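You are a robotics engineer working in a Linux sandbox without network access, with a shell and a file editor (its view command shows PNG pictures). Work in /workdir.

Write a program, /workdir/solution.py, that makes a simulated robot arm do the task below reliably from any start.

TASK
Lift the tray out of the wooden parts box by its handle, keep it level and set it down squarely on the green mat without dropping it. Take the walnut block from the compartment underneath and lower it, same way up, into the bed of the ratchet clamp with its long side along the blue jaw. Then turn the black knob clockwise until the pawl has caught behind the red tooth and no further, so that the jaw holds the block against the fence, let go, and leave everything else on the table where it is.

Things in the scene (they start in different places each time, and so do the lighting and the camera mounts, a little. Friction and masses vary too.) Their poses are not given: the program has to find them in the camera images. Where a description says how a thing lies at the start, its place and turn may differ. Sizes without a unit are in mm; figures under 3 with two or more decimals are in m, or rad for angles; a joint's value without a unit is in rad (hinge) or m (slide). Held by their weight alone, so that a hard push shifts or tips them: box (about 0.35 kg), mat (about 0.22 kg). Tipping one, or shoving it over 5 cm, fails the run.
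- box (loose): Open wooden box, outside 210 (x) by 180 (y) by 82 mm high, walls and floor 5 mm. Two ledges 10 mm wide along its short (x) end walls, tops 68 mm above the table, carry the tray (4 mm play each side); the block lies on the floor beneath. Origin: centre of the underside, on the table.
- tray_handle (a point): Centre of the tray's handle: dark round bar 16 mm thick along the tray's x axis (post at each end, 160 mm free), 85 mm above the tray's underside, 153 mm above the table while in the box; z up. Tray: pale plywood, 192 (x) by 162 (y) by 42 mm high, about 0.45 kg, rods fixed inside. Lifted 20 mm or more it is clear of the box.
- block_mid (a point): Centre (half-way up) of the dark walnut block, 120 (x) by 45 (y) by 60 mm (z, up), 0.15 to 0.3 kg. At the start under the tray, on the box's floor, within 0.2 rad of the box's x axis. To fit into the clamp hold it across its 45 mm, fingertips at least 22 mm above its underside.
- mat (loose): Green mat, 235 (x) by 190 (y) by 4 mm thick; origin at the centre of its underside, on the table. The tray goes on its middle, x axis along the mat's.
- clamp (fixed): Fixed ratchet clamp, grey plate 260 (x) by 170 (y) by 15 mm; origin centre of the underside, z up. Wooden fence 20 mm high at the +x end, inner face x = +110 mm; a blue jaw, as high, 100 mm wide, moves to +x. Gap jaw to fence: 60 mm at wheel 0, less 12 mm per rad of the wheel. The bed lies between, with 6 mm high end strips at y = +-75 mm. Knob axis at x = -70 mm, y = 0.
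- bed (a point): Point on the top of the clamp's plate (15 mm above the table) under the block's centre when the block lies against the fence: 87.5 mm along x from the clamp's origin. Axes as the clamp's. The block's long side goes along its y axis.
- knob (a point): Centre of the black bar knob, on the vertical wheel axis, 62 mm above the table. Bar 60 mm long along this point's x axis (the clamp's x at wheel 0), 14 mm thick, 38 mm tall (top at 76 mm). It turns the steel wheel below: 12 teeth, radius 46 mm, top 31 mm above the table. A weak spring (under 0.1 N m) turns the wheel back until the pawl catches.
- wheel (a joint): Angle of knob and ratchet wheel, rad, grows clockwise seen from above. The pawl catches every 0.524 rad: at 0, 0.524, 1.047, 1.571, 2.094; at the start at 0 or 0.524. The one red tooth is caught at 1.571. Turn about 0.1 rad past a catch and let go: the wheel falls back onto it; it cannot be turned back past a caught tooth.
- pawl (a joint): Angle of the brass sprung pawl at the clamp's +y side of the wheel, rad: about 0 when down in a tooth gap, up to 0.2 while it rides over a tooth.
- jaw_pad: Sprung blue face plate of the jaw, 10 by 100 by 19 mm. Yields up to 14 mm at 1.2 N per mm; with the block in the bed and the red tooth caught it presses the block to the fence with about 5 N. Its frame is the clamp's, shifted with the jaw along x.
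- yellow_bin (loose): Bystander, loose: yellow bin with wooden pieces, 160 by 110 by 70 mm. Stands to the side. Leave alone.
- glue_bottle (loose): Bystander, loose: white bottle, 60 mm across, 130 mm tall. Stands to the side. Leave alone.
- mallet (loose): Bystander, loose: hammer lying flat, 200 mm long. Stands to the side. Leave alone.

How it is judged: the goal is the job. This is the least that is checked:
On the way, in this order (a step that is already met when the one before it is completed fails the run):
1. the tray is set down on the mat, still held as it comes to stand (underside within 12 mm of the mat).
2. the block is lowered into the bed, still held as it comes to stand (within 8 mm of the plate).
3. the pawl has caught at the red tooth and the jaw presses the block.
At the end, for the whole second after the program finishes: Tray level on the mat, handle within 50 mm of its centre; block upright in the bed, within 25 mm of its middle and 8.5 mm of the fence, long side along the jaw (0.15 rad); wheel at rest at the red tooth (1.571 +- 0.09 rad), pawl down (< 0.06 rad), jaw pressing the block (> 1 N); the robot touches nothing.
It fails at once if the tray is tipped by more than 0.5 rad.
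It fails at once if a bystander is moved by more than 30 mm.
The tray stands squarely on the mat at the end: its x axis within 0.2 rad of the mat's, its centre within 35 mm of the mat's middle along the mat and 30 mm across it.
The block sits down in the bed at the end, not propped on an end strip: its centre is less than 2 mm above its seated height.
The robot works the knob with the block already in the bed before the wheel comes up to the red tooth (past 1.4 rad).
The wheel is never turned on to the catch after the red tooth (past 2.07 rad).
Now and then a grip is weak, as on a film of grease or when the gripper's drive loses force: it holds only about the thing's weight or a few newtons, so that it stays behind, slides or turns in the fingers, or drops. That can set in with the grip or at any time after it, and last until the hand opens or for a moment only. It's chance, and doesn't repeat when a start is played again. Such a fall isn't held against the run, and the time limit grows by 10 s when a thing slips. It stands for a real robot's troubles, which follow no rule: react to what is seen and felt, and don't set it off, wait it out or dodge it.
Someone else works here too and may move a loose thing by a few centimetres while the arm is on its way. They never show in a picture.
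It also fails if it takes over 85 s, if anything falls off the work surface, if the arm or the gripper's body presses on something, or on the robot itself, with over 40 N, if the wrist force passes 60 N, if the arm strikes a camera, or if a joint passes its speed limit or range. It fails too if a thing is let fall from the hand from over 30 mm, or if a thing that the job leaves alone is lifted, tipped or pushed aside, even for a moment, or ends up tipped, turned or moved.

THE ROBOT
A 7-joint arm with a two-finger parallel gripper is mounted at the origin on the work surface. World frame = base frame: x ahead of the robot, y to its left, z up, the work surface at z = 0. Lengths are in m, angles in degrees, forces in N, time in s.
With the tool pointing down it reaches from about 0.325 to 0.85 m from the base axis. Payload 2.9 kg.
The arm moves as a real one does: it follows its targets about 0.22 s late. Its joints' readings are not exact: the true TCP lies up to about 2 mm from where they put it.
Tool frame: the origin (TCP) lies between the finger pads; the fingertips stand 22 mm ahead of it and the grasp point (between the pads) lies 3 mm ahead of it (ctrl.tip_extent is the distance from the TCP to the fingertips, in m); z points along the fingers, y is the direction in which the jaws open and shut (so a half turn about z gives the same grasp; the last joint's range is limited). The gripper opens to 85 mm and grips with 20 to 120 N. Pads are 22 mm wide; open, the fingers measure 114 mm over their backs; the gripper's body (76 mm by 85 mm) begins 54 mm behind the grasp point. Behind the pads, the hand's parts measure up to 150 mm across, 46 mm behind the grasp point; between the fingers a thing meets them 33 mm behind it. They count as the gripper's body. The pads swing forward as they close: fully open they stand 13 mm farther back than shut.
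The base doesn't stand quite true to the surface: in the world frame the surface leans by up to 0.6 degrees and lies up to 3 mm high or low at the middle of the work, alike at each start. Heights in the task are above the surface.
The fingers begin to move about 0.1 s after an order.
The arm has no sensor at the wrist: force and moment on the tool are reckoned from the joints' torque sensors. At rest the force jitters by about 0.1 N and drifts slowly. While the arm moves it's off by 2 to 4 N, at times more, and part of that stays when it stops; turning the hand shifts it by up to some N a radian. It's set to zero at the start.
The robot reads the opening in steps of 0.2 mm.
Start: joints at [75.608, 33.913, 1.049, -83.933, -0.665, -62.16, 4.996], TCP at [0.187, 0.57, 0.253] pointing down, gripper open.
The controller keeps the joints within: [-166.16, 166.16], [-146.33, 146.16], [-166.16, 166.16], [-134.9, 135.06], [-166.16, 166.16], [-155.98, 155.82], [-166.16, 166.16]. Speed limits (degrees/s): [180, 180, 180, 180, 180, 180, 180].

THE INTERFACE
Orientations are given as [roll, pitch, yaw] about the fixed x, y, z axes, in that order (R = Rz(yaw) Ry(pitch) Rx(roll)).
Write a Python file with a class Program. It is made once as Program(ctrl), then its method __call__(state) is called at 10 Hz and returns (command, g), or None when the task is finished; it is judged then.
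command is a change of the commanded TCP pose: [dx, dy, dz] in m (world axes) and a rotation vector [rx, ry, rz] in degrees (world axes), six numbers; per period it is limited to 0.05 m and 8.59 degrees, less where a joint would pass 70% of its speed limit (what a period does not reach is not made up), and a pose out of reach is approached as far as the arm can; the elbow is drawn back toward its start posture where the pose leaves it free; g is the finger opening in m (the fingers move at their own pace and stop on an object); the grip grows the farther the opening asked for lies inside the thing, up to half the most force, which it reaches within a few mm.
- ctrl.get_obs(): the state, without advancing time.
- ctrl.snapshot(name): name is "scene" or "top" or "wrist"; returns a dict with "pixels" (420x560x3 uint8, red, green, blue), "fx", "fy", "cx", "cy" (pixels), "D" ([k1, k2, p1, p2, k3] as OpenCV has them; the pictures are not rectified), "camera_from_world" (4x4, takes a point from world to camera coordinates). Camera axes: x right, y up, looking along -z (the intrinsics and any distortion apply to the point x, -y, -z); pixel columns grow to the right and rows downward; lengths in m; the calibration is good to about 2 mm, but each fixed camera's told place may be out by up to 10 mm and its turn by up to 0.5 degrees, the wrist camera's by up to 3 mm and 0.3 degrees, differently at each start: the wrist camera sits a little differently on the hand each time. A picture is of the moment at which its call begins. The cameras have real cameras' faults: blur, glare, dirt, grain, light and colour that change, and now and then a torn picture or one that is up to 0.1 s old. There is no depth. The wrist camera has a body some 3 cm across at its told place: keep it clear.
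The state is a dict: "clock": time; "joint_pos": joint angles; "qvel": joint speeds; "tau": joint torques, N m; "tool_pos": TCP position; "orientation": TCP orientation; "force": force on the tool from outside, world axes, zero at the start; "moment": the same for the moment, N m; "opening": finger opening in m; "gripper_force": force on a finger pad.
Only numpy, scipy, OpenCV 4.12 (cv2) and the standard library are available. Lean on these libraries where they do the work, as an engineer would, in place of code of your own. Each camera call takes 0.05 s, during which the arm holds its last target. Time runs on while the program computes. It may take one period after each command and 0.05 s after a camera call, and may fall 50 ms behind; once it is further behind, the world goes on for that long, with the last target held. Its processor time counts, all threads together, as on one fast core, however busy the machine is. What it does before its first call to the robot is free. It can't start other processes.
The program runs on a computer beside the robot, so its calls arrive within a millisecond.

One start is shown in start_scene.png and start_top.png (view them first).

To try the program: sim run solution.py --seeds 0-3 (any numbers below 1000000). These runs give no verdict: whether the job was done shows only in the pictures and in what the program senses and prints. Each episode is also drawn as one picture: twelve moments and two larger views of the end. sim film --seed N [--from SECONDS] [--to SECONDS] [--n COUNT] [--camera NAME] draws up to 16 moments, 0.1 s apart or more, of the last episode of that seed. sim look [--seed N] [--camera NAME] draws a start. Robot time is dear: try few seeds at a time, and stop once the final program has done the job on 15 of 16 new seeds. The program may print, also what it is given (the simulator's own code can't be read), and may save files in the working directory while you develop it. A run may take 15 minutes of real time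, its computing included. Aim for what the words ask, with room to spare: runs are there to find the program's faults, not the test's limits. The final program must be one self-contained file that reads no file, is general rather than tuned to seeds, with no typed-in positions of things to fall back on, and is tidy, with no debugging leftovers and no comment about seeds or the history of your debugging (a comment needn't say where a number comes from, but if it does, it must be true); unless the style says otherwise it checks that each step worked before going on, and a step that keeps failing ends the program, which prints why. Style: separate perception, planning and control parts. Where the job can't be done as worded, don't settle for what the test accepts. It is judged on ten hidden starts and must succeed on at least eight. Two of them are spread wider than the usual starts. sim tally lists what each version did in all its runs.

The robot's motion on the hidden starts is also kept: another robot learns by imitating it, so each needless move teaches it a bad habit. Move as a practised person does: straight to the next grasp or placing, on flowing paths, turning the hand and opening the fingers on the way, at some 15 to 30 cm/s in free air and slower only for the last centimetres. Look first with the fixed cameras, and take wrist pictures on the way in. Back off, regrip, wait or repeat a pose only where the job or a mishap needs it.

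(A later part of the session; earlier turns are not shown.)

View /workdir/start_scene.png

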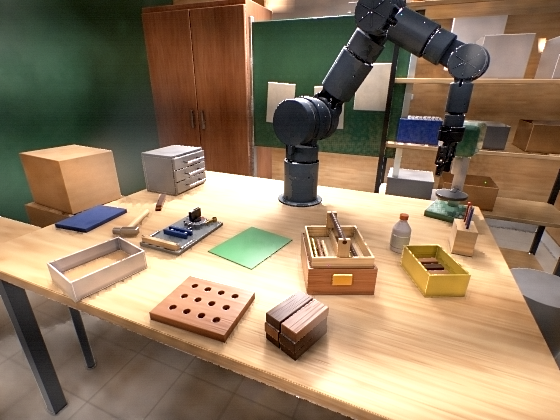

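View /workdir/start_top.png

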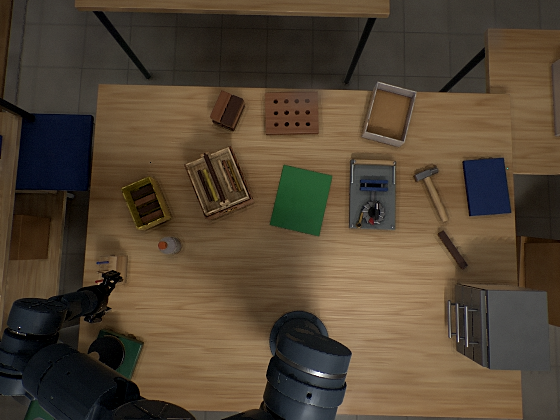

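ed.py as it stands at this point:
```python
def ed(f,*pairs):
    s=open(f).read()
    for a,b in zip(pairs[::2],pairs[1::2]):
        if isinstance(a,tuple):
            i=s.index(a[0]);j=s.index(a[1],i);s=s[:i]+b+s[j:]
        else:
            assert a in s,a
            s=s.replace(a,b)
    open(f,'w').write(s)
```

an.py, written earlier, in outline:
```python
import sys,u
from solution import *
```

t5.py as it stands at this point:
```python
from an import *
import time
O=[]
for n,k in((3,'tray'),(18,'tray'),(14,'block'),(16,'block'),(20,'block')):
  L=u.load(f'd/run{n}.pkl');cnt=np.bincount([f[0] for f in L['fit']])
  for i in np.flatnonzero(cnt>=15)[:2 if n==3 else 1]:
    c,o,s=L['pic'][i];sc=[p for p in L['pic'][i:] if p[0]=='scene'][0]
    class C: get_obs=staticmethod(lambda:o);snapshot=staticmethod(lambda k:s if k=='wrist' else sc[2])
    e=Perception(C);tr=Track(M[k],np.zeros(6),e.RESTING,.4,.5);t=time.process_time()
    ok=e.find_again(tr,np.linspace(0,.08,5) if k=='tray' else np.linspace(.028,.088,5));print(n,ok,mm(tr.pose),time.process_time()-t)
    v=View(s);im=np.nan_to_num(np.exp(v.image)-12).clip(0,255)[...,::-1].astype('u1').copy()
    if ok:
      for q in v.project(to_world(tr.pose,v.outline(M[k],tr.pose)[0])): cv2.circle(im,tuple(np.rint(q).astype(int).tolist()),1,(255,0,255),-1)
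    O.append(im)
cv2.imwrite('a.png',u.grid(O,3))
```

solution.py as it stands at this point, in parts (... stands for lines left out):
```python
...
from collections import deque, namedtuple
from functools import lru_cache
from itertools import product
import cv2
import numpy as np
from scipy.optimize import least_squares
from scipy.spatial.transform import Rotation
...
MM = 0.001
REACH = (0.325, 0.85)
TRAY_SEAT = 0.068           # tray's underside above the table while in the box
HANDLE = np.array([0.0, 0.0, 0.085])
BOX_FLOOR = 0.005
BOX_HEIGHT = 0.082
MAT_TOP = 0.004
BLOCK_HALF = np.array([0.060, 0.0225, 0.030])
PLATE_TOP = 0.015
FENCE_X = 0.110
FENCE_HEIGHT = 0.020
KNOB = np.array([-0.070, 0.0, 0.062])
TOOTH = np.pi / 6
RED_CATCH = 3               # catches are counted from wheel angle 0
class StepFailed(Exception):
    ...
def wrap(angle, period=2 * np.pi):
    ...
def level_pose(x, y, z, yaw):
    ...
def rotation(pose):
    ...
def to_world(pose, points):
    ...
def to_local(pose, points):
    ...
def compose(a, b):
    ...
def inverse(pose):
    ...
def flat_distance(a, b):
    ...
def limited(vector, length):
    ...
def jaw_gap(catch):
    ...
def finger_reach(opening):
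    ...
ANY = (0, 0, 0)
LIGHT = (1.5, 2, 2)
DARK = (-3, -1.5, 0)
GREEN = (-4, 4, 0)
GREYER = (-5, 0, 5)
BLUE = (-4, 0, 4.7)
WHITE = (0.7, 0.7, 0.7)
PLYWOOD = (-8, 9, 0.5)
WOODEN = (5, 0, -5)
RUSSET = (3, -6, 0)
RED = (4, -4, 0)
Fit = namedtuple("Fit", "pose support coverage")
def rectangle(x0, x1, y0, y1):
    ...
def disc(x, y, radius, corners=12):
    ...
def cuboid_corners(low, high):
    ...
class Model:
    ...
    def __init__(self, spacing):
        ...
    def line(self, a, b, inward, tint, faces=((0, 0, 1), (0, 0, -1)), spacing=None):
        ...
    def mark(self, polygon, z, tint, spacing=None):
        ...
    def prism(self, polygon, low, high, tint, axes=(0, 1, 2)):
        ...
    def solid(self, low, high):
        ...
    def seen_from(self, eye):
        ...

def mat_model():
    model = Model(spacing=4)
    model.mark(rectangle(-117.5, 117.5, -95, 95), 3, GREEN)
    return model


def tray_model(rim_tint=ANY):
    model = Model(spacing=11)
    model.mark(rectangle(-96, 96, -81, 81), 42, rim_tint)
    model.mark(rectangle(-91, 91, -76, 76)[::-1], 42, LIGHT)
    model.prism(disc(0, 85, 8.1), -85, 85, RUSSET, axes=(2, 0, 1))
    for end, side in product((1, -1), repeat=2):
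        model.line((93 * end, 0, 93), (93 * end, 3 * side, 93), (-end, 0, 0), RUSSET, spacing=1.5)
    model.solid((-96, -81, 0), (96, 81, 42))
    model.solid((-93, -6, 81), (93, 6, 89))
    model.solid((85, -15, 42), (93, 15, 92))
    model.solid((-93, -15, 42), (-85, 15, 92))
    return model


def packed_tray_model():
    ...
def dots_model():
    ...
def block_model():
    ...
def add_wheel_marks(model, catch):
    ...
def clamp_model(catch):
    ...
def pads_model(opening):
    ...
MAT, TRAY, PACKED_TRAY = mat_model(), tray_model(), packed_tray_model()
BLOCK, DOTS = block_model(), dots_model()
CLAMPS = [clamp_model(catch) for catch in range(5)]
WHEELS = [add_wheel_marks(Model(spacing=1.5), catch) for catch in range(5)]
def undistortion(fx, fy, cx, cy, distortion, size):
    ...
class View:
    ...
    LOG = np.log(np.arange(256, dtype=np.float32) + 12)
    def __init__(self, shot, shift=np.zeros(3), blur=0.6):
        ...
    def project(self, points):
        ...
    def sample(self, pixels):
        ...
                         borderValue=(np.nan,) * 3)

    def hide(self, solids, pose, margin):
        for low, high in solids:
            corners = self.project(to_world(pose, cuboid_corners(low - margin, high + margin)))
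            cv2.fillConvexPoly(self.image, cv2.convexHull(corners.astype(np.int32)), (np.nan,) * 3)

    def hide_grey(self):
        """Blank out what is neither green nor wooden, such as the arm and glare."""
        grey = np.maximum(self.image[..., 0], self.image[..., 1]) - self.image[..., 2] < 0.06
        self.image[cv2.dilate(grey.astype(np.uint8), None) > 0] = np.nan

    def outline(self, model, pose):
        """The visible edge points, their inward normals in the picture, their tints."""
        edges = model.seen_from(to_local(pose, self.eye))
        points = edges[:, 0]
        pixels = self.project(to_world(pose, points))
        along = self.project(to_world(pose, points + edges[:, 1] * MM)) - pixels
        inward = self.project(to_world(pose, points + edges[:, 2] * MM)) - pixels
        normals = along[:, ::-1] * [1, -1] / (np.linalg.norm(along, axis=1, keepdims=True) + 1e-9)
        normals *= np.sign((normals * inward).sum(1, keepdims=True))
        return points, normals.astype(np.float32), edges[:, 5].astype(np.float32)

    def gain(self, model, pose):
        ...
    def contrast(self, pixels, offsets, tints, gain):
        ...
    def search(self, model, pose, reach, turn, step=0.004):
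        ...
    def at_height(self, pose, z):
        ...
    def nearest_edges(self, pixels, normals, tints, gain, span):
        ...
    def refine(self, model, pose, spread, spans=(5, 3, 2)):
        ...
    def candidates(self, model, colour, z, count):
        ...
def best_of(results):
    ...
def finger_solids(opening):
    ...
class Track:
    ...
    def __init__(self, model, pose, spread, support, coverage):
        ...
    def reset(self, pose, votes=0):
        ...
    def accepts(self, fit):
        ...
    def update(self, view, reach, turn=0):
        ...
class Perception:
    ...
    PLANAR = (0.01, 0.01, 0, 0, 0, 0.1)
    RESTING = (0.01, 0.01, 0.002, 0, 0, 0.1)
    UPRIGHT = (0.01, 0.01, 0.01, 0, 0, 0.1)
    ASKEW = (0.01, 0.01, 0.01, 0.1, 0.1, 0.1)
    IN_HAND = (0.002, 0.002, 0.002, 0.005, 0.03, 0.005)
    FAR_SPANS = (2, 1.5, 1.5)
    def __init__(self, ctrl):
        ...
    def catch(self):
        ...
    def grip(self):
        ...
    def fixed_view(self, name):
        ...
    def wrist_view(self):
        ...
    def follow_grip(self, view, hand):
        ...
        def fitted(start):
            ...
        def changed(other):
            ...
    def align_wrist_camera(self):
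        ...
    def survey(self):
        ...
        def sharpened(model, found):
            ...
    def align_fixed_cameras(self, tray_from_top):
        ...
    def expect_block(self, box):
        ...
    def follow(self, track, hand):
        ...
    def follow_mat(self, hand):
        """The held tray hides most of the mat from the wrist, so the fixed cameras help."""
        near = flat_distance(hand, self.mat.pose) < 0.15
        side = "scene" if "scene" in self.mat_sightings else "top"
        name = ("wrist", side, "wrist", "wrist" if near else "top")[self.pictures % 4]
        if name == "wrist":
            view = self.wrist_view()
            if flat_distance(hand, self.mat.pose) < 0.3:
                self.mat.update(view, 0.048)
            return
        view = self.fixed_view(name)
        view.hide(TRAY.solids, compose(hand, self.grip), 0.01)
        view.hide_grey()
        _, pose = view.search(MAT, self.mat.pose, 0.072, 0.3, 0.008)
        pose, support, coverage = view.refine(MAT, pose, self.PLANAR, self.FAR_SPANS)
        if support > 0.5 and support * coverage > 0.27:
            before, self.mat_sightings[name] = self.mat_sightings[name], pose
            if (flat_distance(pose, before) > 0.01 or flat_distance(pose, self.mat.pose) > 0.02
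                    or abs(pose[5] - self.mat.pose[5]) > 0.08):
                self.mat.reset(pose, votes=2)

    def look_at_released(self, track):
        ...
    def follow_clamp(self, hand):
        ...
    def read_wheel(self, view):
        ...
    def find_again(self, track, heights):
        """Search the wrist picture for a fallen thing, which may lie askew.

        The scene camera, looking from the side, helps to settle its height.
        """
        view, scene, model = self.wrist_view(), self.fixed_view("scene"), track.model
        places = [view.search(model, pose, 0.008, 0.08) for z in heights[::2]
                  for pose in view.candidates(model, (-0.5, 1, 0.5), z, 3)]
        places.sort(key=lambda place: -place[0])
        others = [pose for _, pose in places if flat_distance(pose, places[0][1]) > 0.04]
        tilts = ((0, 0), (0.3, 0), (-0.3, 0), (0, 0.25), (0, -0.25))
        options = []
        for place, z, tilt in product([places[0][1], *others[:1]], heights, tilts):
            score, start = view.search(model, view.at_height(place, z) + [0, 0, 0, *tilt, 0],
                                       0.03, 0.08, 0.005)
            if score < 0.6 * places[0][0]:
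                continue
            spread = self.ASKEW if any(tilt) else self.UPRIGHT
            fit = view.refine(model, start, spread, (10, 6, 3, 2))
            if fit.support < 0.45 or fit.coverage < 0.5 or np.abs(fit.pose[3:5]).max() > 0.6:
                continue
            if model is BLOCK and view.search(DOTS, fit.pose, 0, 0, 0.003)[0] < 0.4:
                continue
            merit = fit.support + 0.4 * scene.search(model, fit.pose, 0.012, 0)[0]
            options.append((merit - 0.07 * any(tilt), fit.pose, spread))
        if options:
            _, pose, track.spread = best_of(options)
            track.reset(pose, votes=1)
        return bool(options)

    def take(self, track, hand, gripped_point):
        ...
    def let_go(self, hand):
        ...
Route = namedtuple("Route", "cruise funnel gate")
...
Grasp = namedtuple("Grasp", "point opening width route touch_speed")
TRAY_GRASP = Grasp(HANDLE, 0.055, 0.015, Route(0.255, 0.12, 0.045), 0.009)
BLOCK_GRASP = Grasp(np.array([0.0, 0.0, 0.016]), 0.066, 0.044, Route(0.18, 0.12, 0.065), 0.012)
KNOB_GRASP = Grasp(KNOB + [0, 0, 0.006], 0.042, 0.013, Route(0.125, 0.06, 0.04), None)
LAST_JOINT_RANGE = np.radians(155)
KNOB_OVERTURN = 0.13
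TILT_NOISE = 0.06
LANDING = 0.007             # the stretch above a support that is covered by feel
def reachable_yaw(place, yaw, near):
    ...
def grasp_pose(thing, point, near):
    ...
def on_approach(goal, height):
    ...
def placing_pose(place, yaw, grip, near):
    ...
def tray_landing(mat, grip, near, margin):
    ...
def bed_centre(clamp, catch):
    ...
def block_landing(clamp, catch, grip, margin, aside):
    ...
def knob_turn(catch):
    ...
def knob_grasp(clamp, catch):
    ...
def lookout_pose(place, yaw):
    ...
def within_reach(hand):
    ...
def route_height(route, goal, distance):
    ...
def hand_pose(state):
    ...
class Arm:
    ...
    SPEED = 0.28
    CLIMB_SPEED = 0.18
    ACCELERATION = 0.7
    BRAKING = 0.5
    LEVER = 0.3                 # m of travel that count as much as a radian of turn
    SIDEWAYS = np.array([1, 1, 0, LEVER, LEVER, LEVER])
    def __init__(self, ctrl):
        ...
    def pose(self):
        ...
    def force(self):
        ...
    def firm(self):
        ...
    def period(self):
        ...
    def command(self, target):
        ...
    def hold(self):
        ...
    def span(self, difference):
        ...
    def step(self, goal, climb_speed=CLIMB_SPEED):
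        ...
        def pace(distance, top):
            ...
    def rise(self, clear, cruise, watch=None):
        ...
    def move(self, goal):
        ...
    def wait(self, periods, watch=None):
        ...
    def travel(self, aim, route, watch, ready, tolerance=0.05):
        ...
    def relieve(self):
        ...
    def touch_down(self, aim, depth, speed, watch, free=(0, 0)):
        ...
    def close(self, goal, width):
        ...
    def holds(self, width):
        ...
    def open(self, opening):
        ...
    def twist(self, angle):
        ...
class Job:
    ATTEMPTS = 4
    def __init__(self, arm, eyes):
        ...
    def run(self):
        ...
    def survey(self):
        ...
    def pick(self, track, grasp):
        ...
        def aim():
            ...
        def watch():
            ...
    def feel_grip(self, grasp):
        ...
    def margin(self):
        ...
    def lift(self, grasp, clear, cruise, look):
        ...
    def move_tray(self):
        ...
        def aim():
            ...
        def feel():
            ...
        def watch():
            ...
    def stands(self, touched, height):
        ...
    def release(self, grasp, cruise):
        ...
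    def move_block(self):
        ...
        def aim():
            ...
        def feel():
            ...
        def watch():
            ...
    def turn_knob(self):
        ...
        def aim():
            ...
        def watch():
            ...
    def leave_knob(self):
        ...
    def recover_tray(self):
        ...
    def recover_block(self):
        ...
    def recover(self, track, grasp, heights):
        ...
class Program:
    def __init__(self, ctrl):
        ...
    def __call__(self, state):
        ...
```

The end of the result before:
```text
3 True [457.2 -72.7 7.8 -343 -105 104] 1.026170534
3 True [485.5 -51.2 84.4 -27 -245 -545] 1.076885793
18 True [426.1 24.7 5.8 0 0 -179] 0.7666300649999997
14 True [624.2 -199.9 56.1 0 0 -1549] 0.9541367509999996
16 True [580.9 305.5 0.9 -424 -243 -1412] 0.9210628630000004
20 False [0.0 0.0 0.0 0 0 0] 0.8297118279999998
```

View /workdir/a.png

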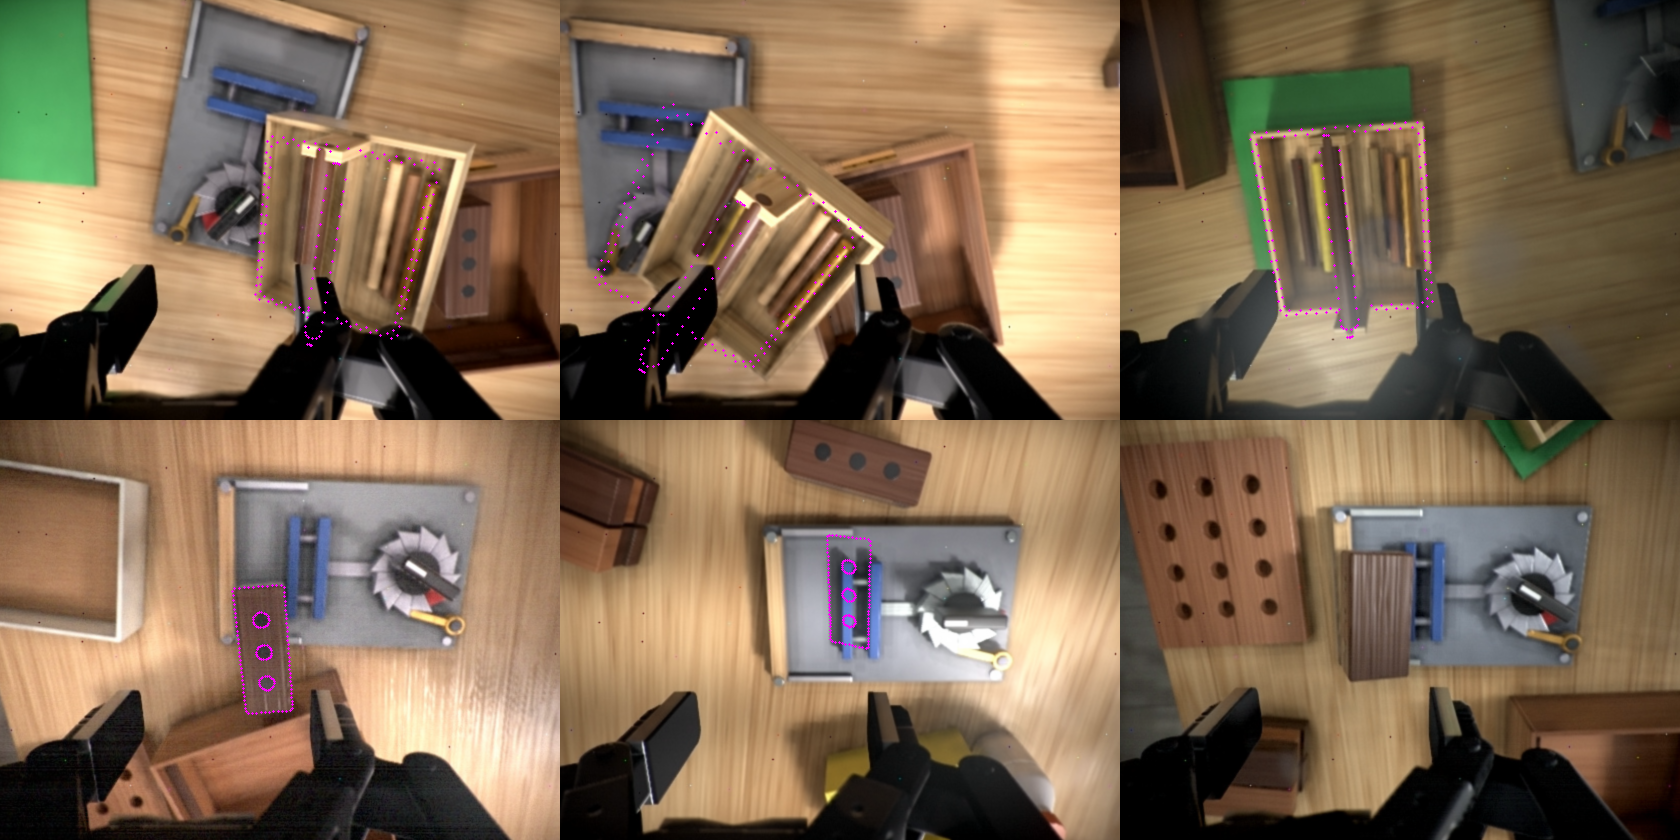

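```bash
cd /workdir; python3 - <<'E'
from ed import ed
ed('p1.py',('    def hide_grey','    def outline('),'''    def hide_bluish(self, excess):
        """Blank out the pixels whose blue exceeds their red and green by this much."""
        red, green, blue = cv2.split(self.image)
        bluish = blue - np.maximum(red, green) > excess
        self.image[cv2.dilate(bluish.astype(np.uint8), None) > 0] = np.nan

''',"tray_model(rim_tint=ANY)","tray_model(rim_tint=LIGHT)")
ed('p2.py',"view.hide_grey()","view.hide_bluish(-0.06)     # the grey arm, and glare",
"        places = [view.search","        view.hide_bluish(0.25)      # the jaw, which is shaped much like the block\n        places = [view.search",
('        others = [pose','        tilts ='),'''        distinct = []
        for _, pose in places:
            if all(flat_distance(pose, other) > 0.025 for other in distinct):
                distinct.append(pose)
''',"[places[0][1], *others[:1]]","distinct[:3]","z, 3)]","z, 4)]",
"            if model is BLOCK and","            if to_world(fit.pose, cuboid_corners(*model.solids[0]))[:, 2].min() < -0.014:\n                continue\n            if model is BLOCK and")
E
cat p1.py p2.py p3.py > solution.py; OMP_NUM_THREADS=1 python3 t5.py;  OMP_NUM_THREADS=1 python3 -c "
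from an import *
for n in (0,1,2,4,5,6,7,8,9,10,11,13,14,16,20):
  L=u.load(f'd/run{n}.pkl');R=[]
  for i,k,f,ih,e in L['fit']:
    if ih and k=='tray':
      c,o,s=L['pic'][i];v=View(s,blur=1.);v.eye=e;h=hand_pose(o);v.hide(finger_solids(o['opening']),h,.0015)
      g=v.refine(TRAY,f[0],Perception.IN_HAND,(10,5,3));R.append([*compose(inverse(h),g[0]),g[1]])
  R=np.array(R);print(n,mm(np.median(R,0)),mm(np.ptp(R,axis=0)))
"
```

View /workdir/a.png

```text
3 True [464.0 -64.1 56.6 0 0 120] 1.0475246790000001
3 True [471.9 -62.9 28.7 -110 -245 -544] 1.324257199
18 True [426.0 24.6 6.0 0 0 -179] 0.9084349679999999
14 True [624.2 -199.8 55.8 0 0 -1548] 0.9832582759999999
16 True [602.7 194.3 26.7 0 0 -90] 1.1106576870000007
20 False [0.0 0.0 0.0 0 0 0] 1.1118061719999996
0 [-0.5 1.1 -84.7 10 -15 2 668] [1.0 0.6 0.8 7 12 11 107]
1 [-0.4 0.1 -83.1 18 -9 0 761] [1.2 4.8 5.6 42 49 7 205]
2 [-0.8 0.5 -83.4 9 -11 0 733] [18.9 8.4 18.0 39 62 18 537]
4 [-0.6 0.3 -81.4 4 -13 2 705] [0.9 0.8 0.6 9 8 5 116]
5 [-0.2 0.7 -86.0 8 -20 -0 769] [6.0 3.1 24.5 47 123 26 405]
6 [1.1 3.7 -88.3 36 -2 3 602] [2.1 2.7 4.5 24 51 14 117]
7 [-0.7 0.2 -82.4 4 -3 3 784] [1.3 1.2 0.6 6 14 5 86]
8 [-0.0 -0.1 -83.9 -0 -13 -0 727] [1.1 0.4 0.9 4 12 8 145]
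9 [-1.2 0.1 -86.5 -1 -13 0 780] [12.7 4.3 5.4 5 174 28 430]
10 [-1.7 1.7 -85.8 21 5 -0 658] [4.2 1.4 4.5 15 42 11 120]
11 [-0.7 -0.6 -81.6 -3 -10 0 721] [1.5 0.8 0.9 10 20 4 155]
13 [0.5 -0.5 -81.4 -6 -13 2 735] [3.7 5.5 4.6 61 10 2 153]
14 [0.2 0.2 -85.3 2 -10 1 630] [1.5 0.5 1.6 5 19 4 122]
16 [0.7 0.2 -83.4 -0 -13 1 818] [0.5 0.3 0.4 3 5 3 67]
20 [0.5 0.6 -84.0 7 -12 1 792] [4.9 2.9 27.0 16 27 13 351]
```

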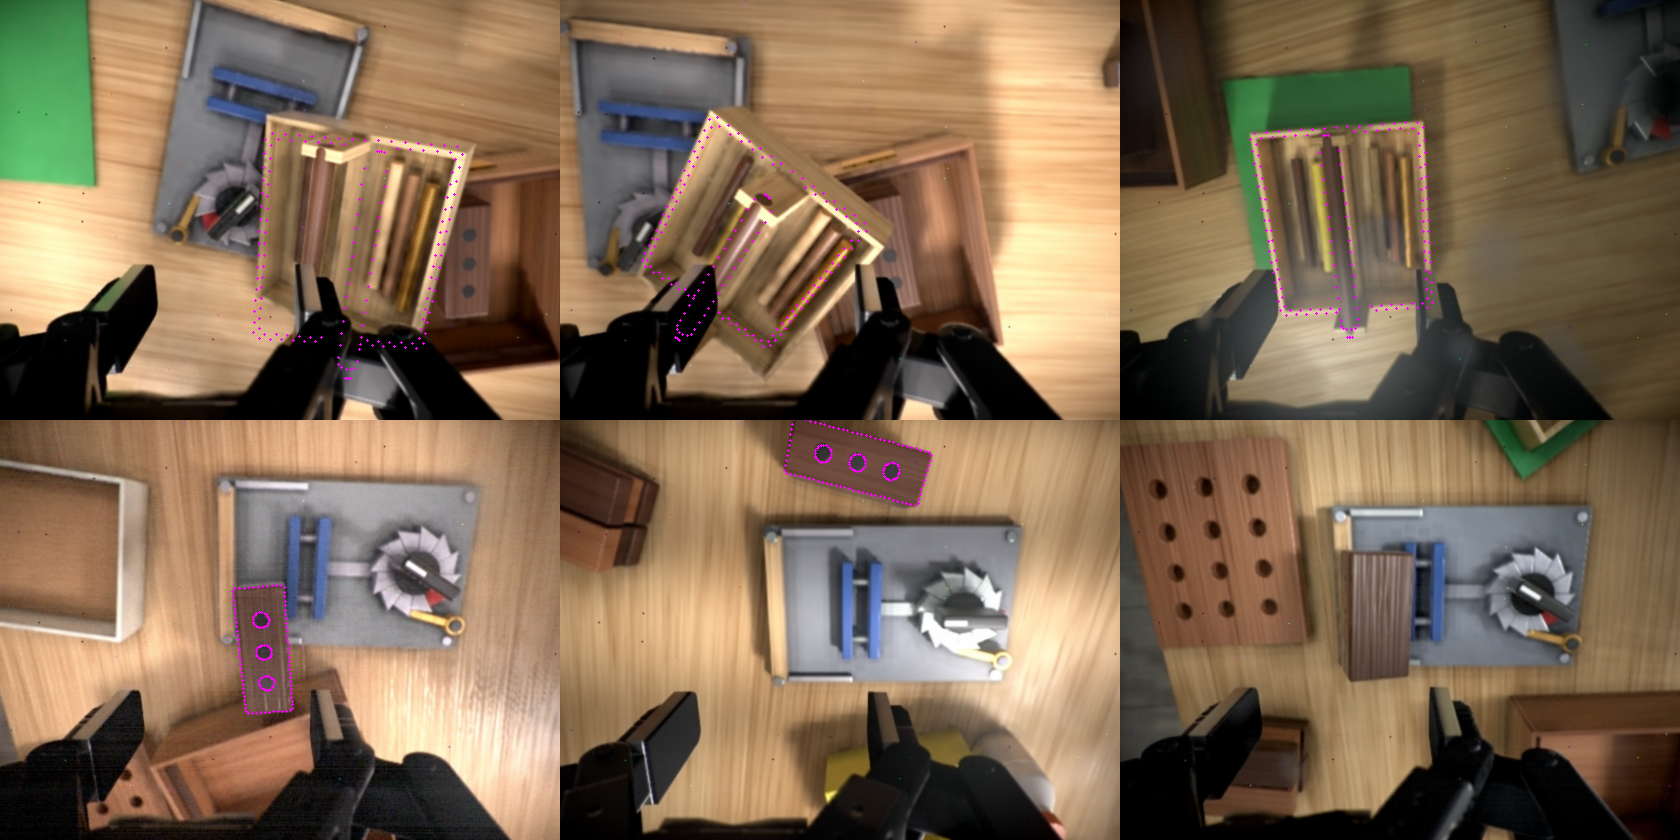

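```bash
cd /workdir; python3 - <<'E'
from ed import ed
ed('p2.py',('        tilts = ((0','            fit = view.refine(model, start, spread'),'''        tilts = product(np.linspace(-0.4, 0.4, 5), repeat=2)
        guesses = [*product(distinct[:1], heights, tilts), *product(distinct[1:3], heights, [(0, 0)])]
        found = [view.search(model, view.at_height(place, z) + [0, 0, 0, *tilt, 0], 0.04, 0.12, 0.005)
                 for place, z, tilt in guesses]
        starts = [pose for _, pose in sorted(found, key=lambda result: -result[0])]
        options = []
        for start in starts[:8] + [pose for pose in starts if not pose[3:5].any()][:2]:
            spread = self.ASKEW if start[3:5].any() else self.UPRIGHT
''',"0.07 * any(tilt)","0.07 * (spread is self.ASKEW)")
E
cat p1.py p2.py p3.py > solution.py; OMP_NUM_THREADS=1 python3 t5.py
```

View /workdir/a.png

```text
3 True [465.9 -73.3 48.8 -438 -239 122] 1.768782023
3 True [470.7 -75.4 71.0 -240 -233 -535] 1.614597684
18 True [426.0 24.6 6.0 0 0 -179] 1.6727930200000003
14 True [624.2 -199.8 55.7 0 0 -1548] 1.1395260939999998
16 True [602.3 194.2 23.8 0 0 -69] 1.1091969519999996
20 False [0.0 0.0 0.0 0 0 0] 1.2287131789999997
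```

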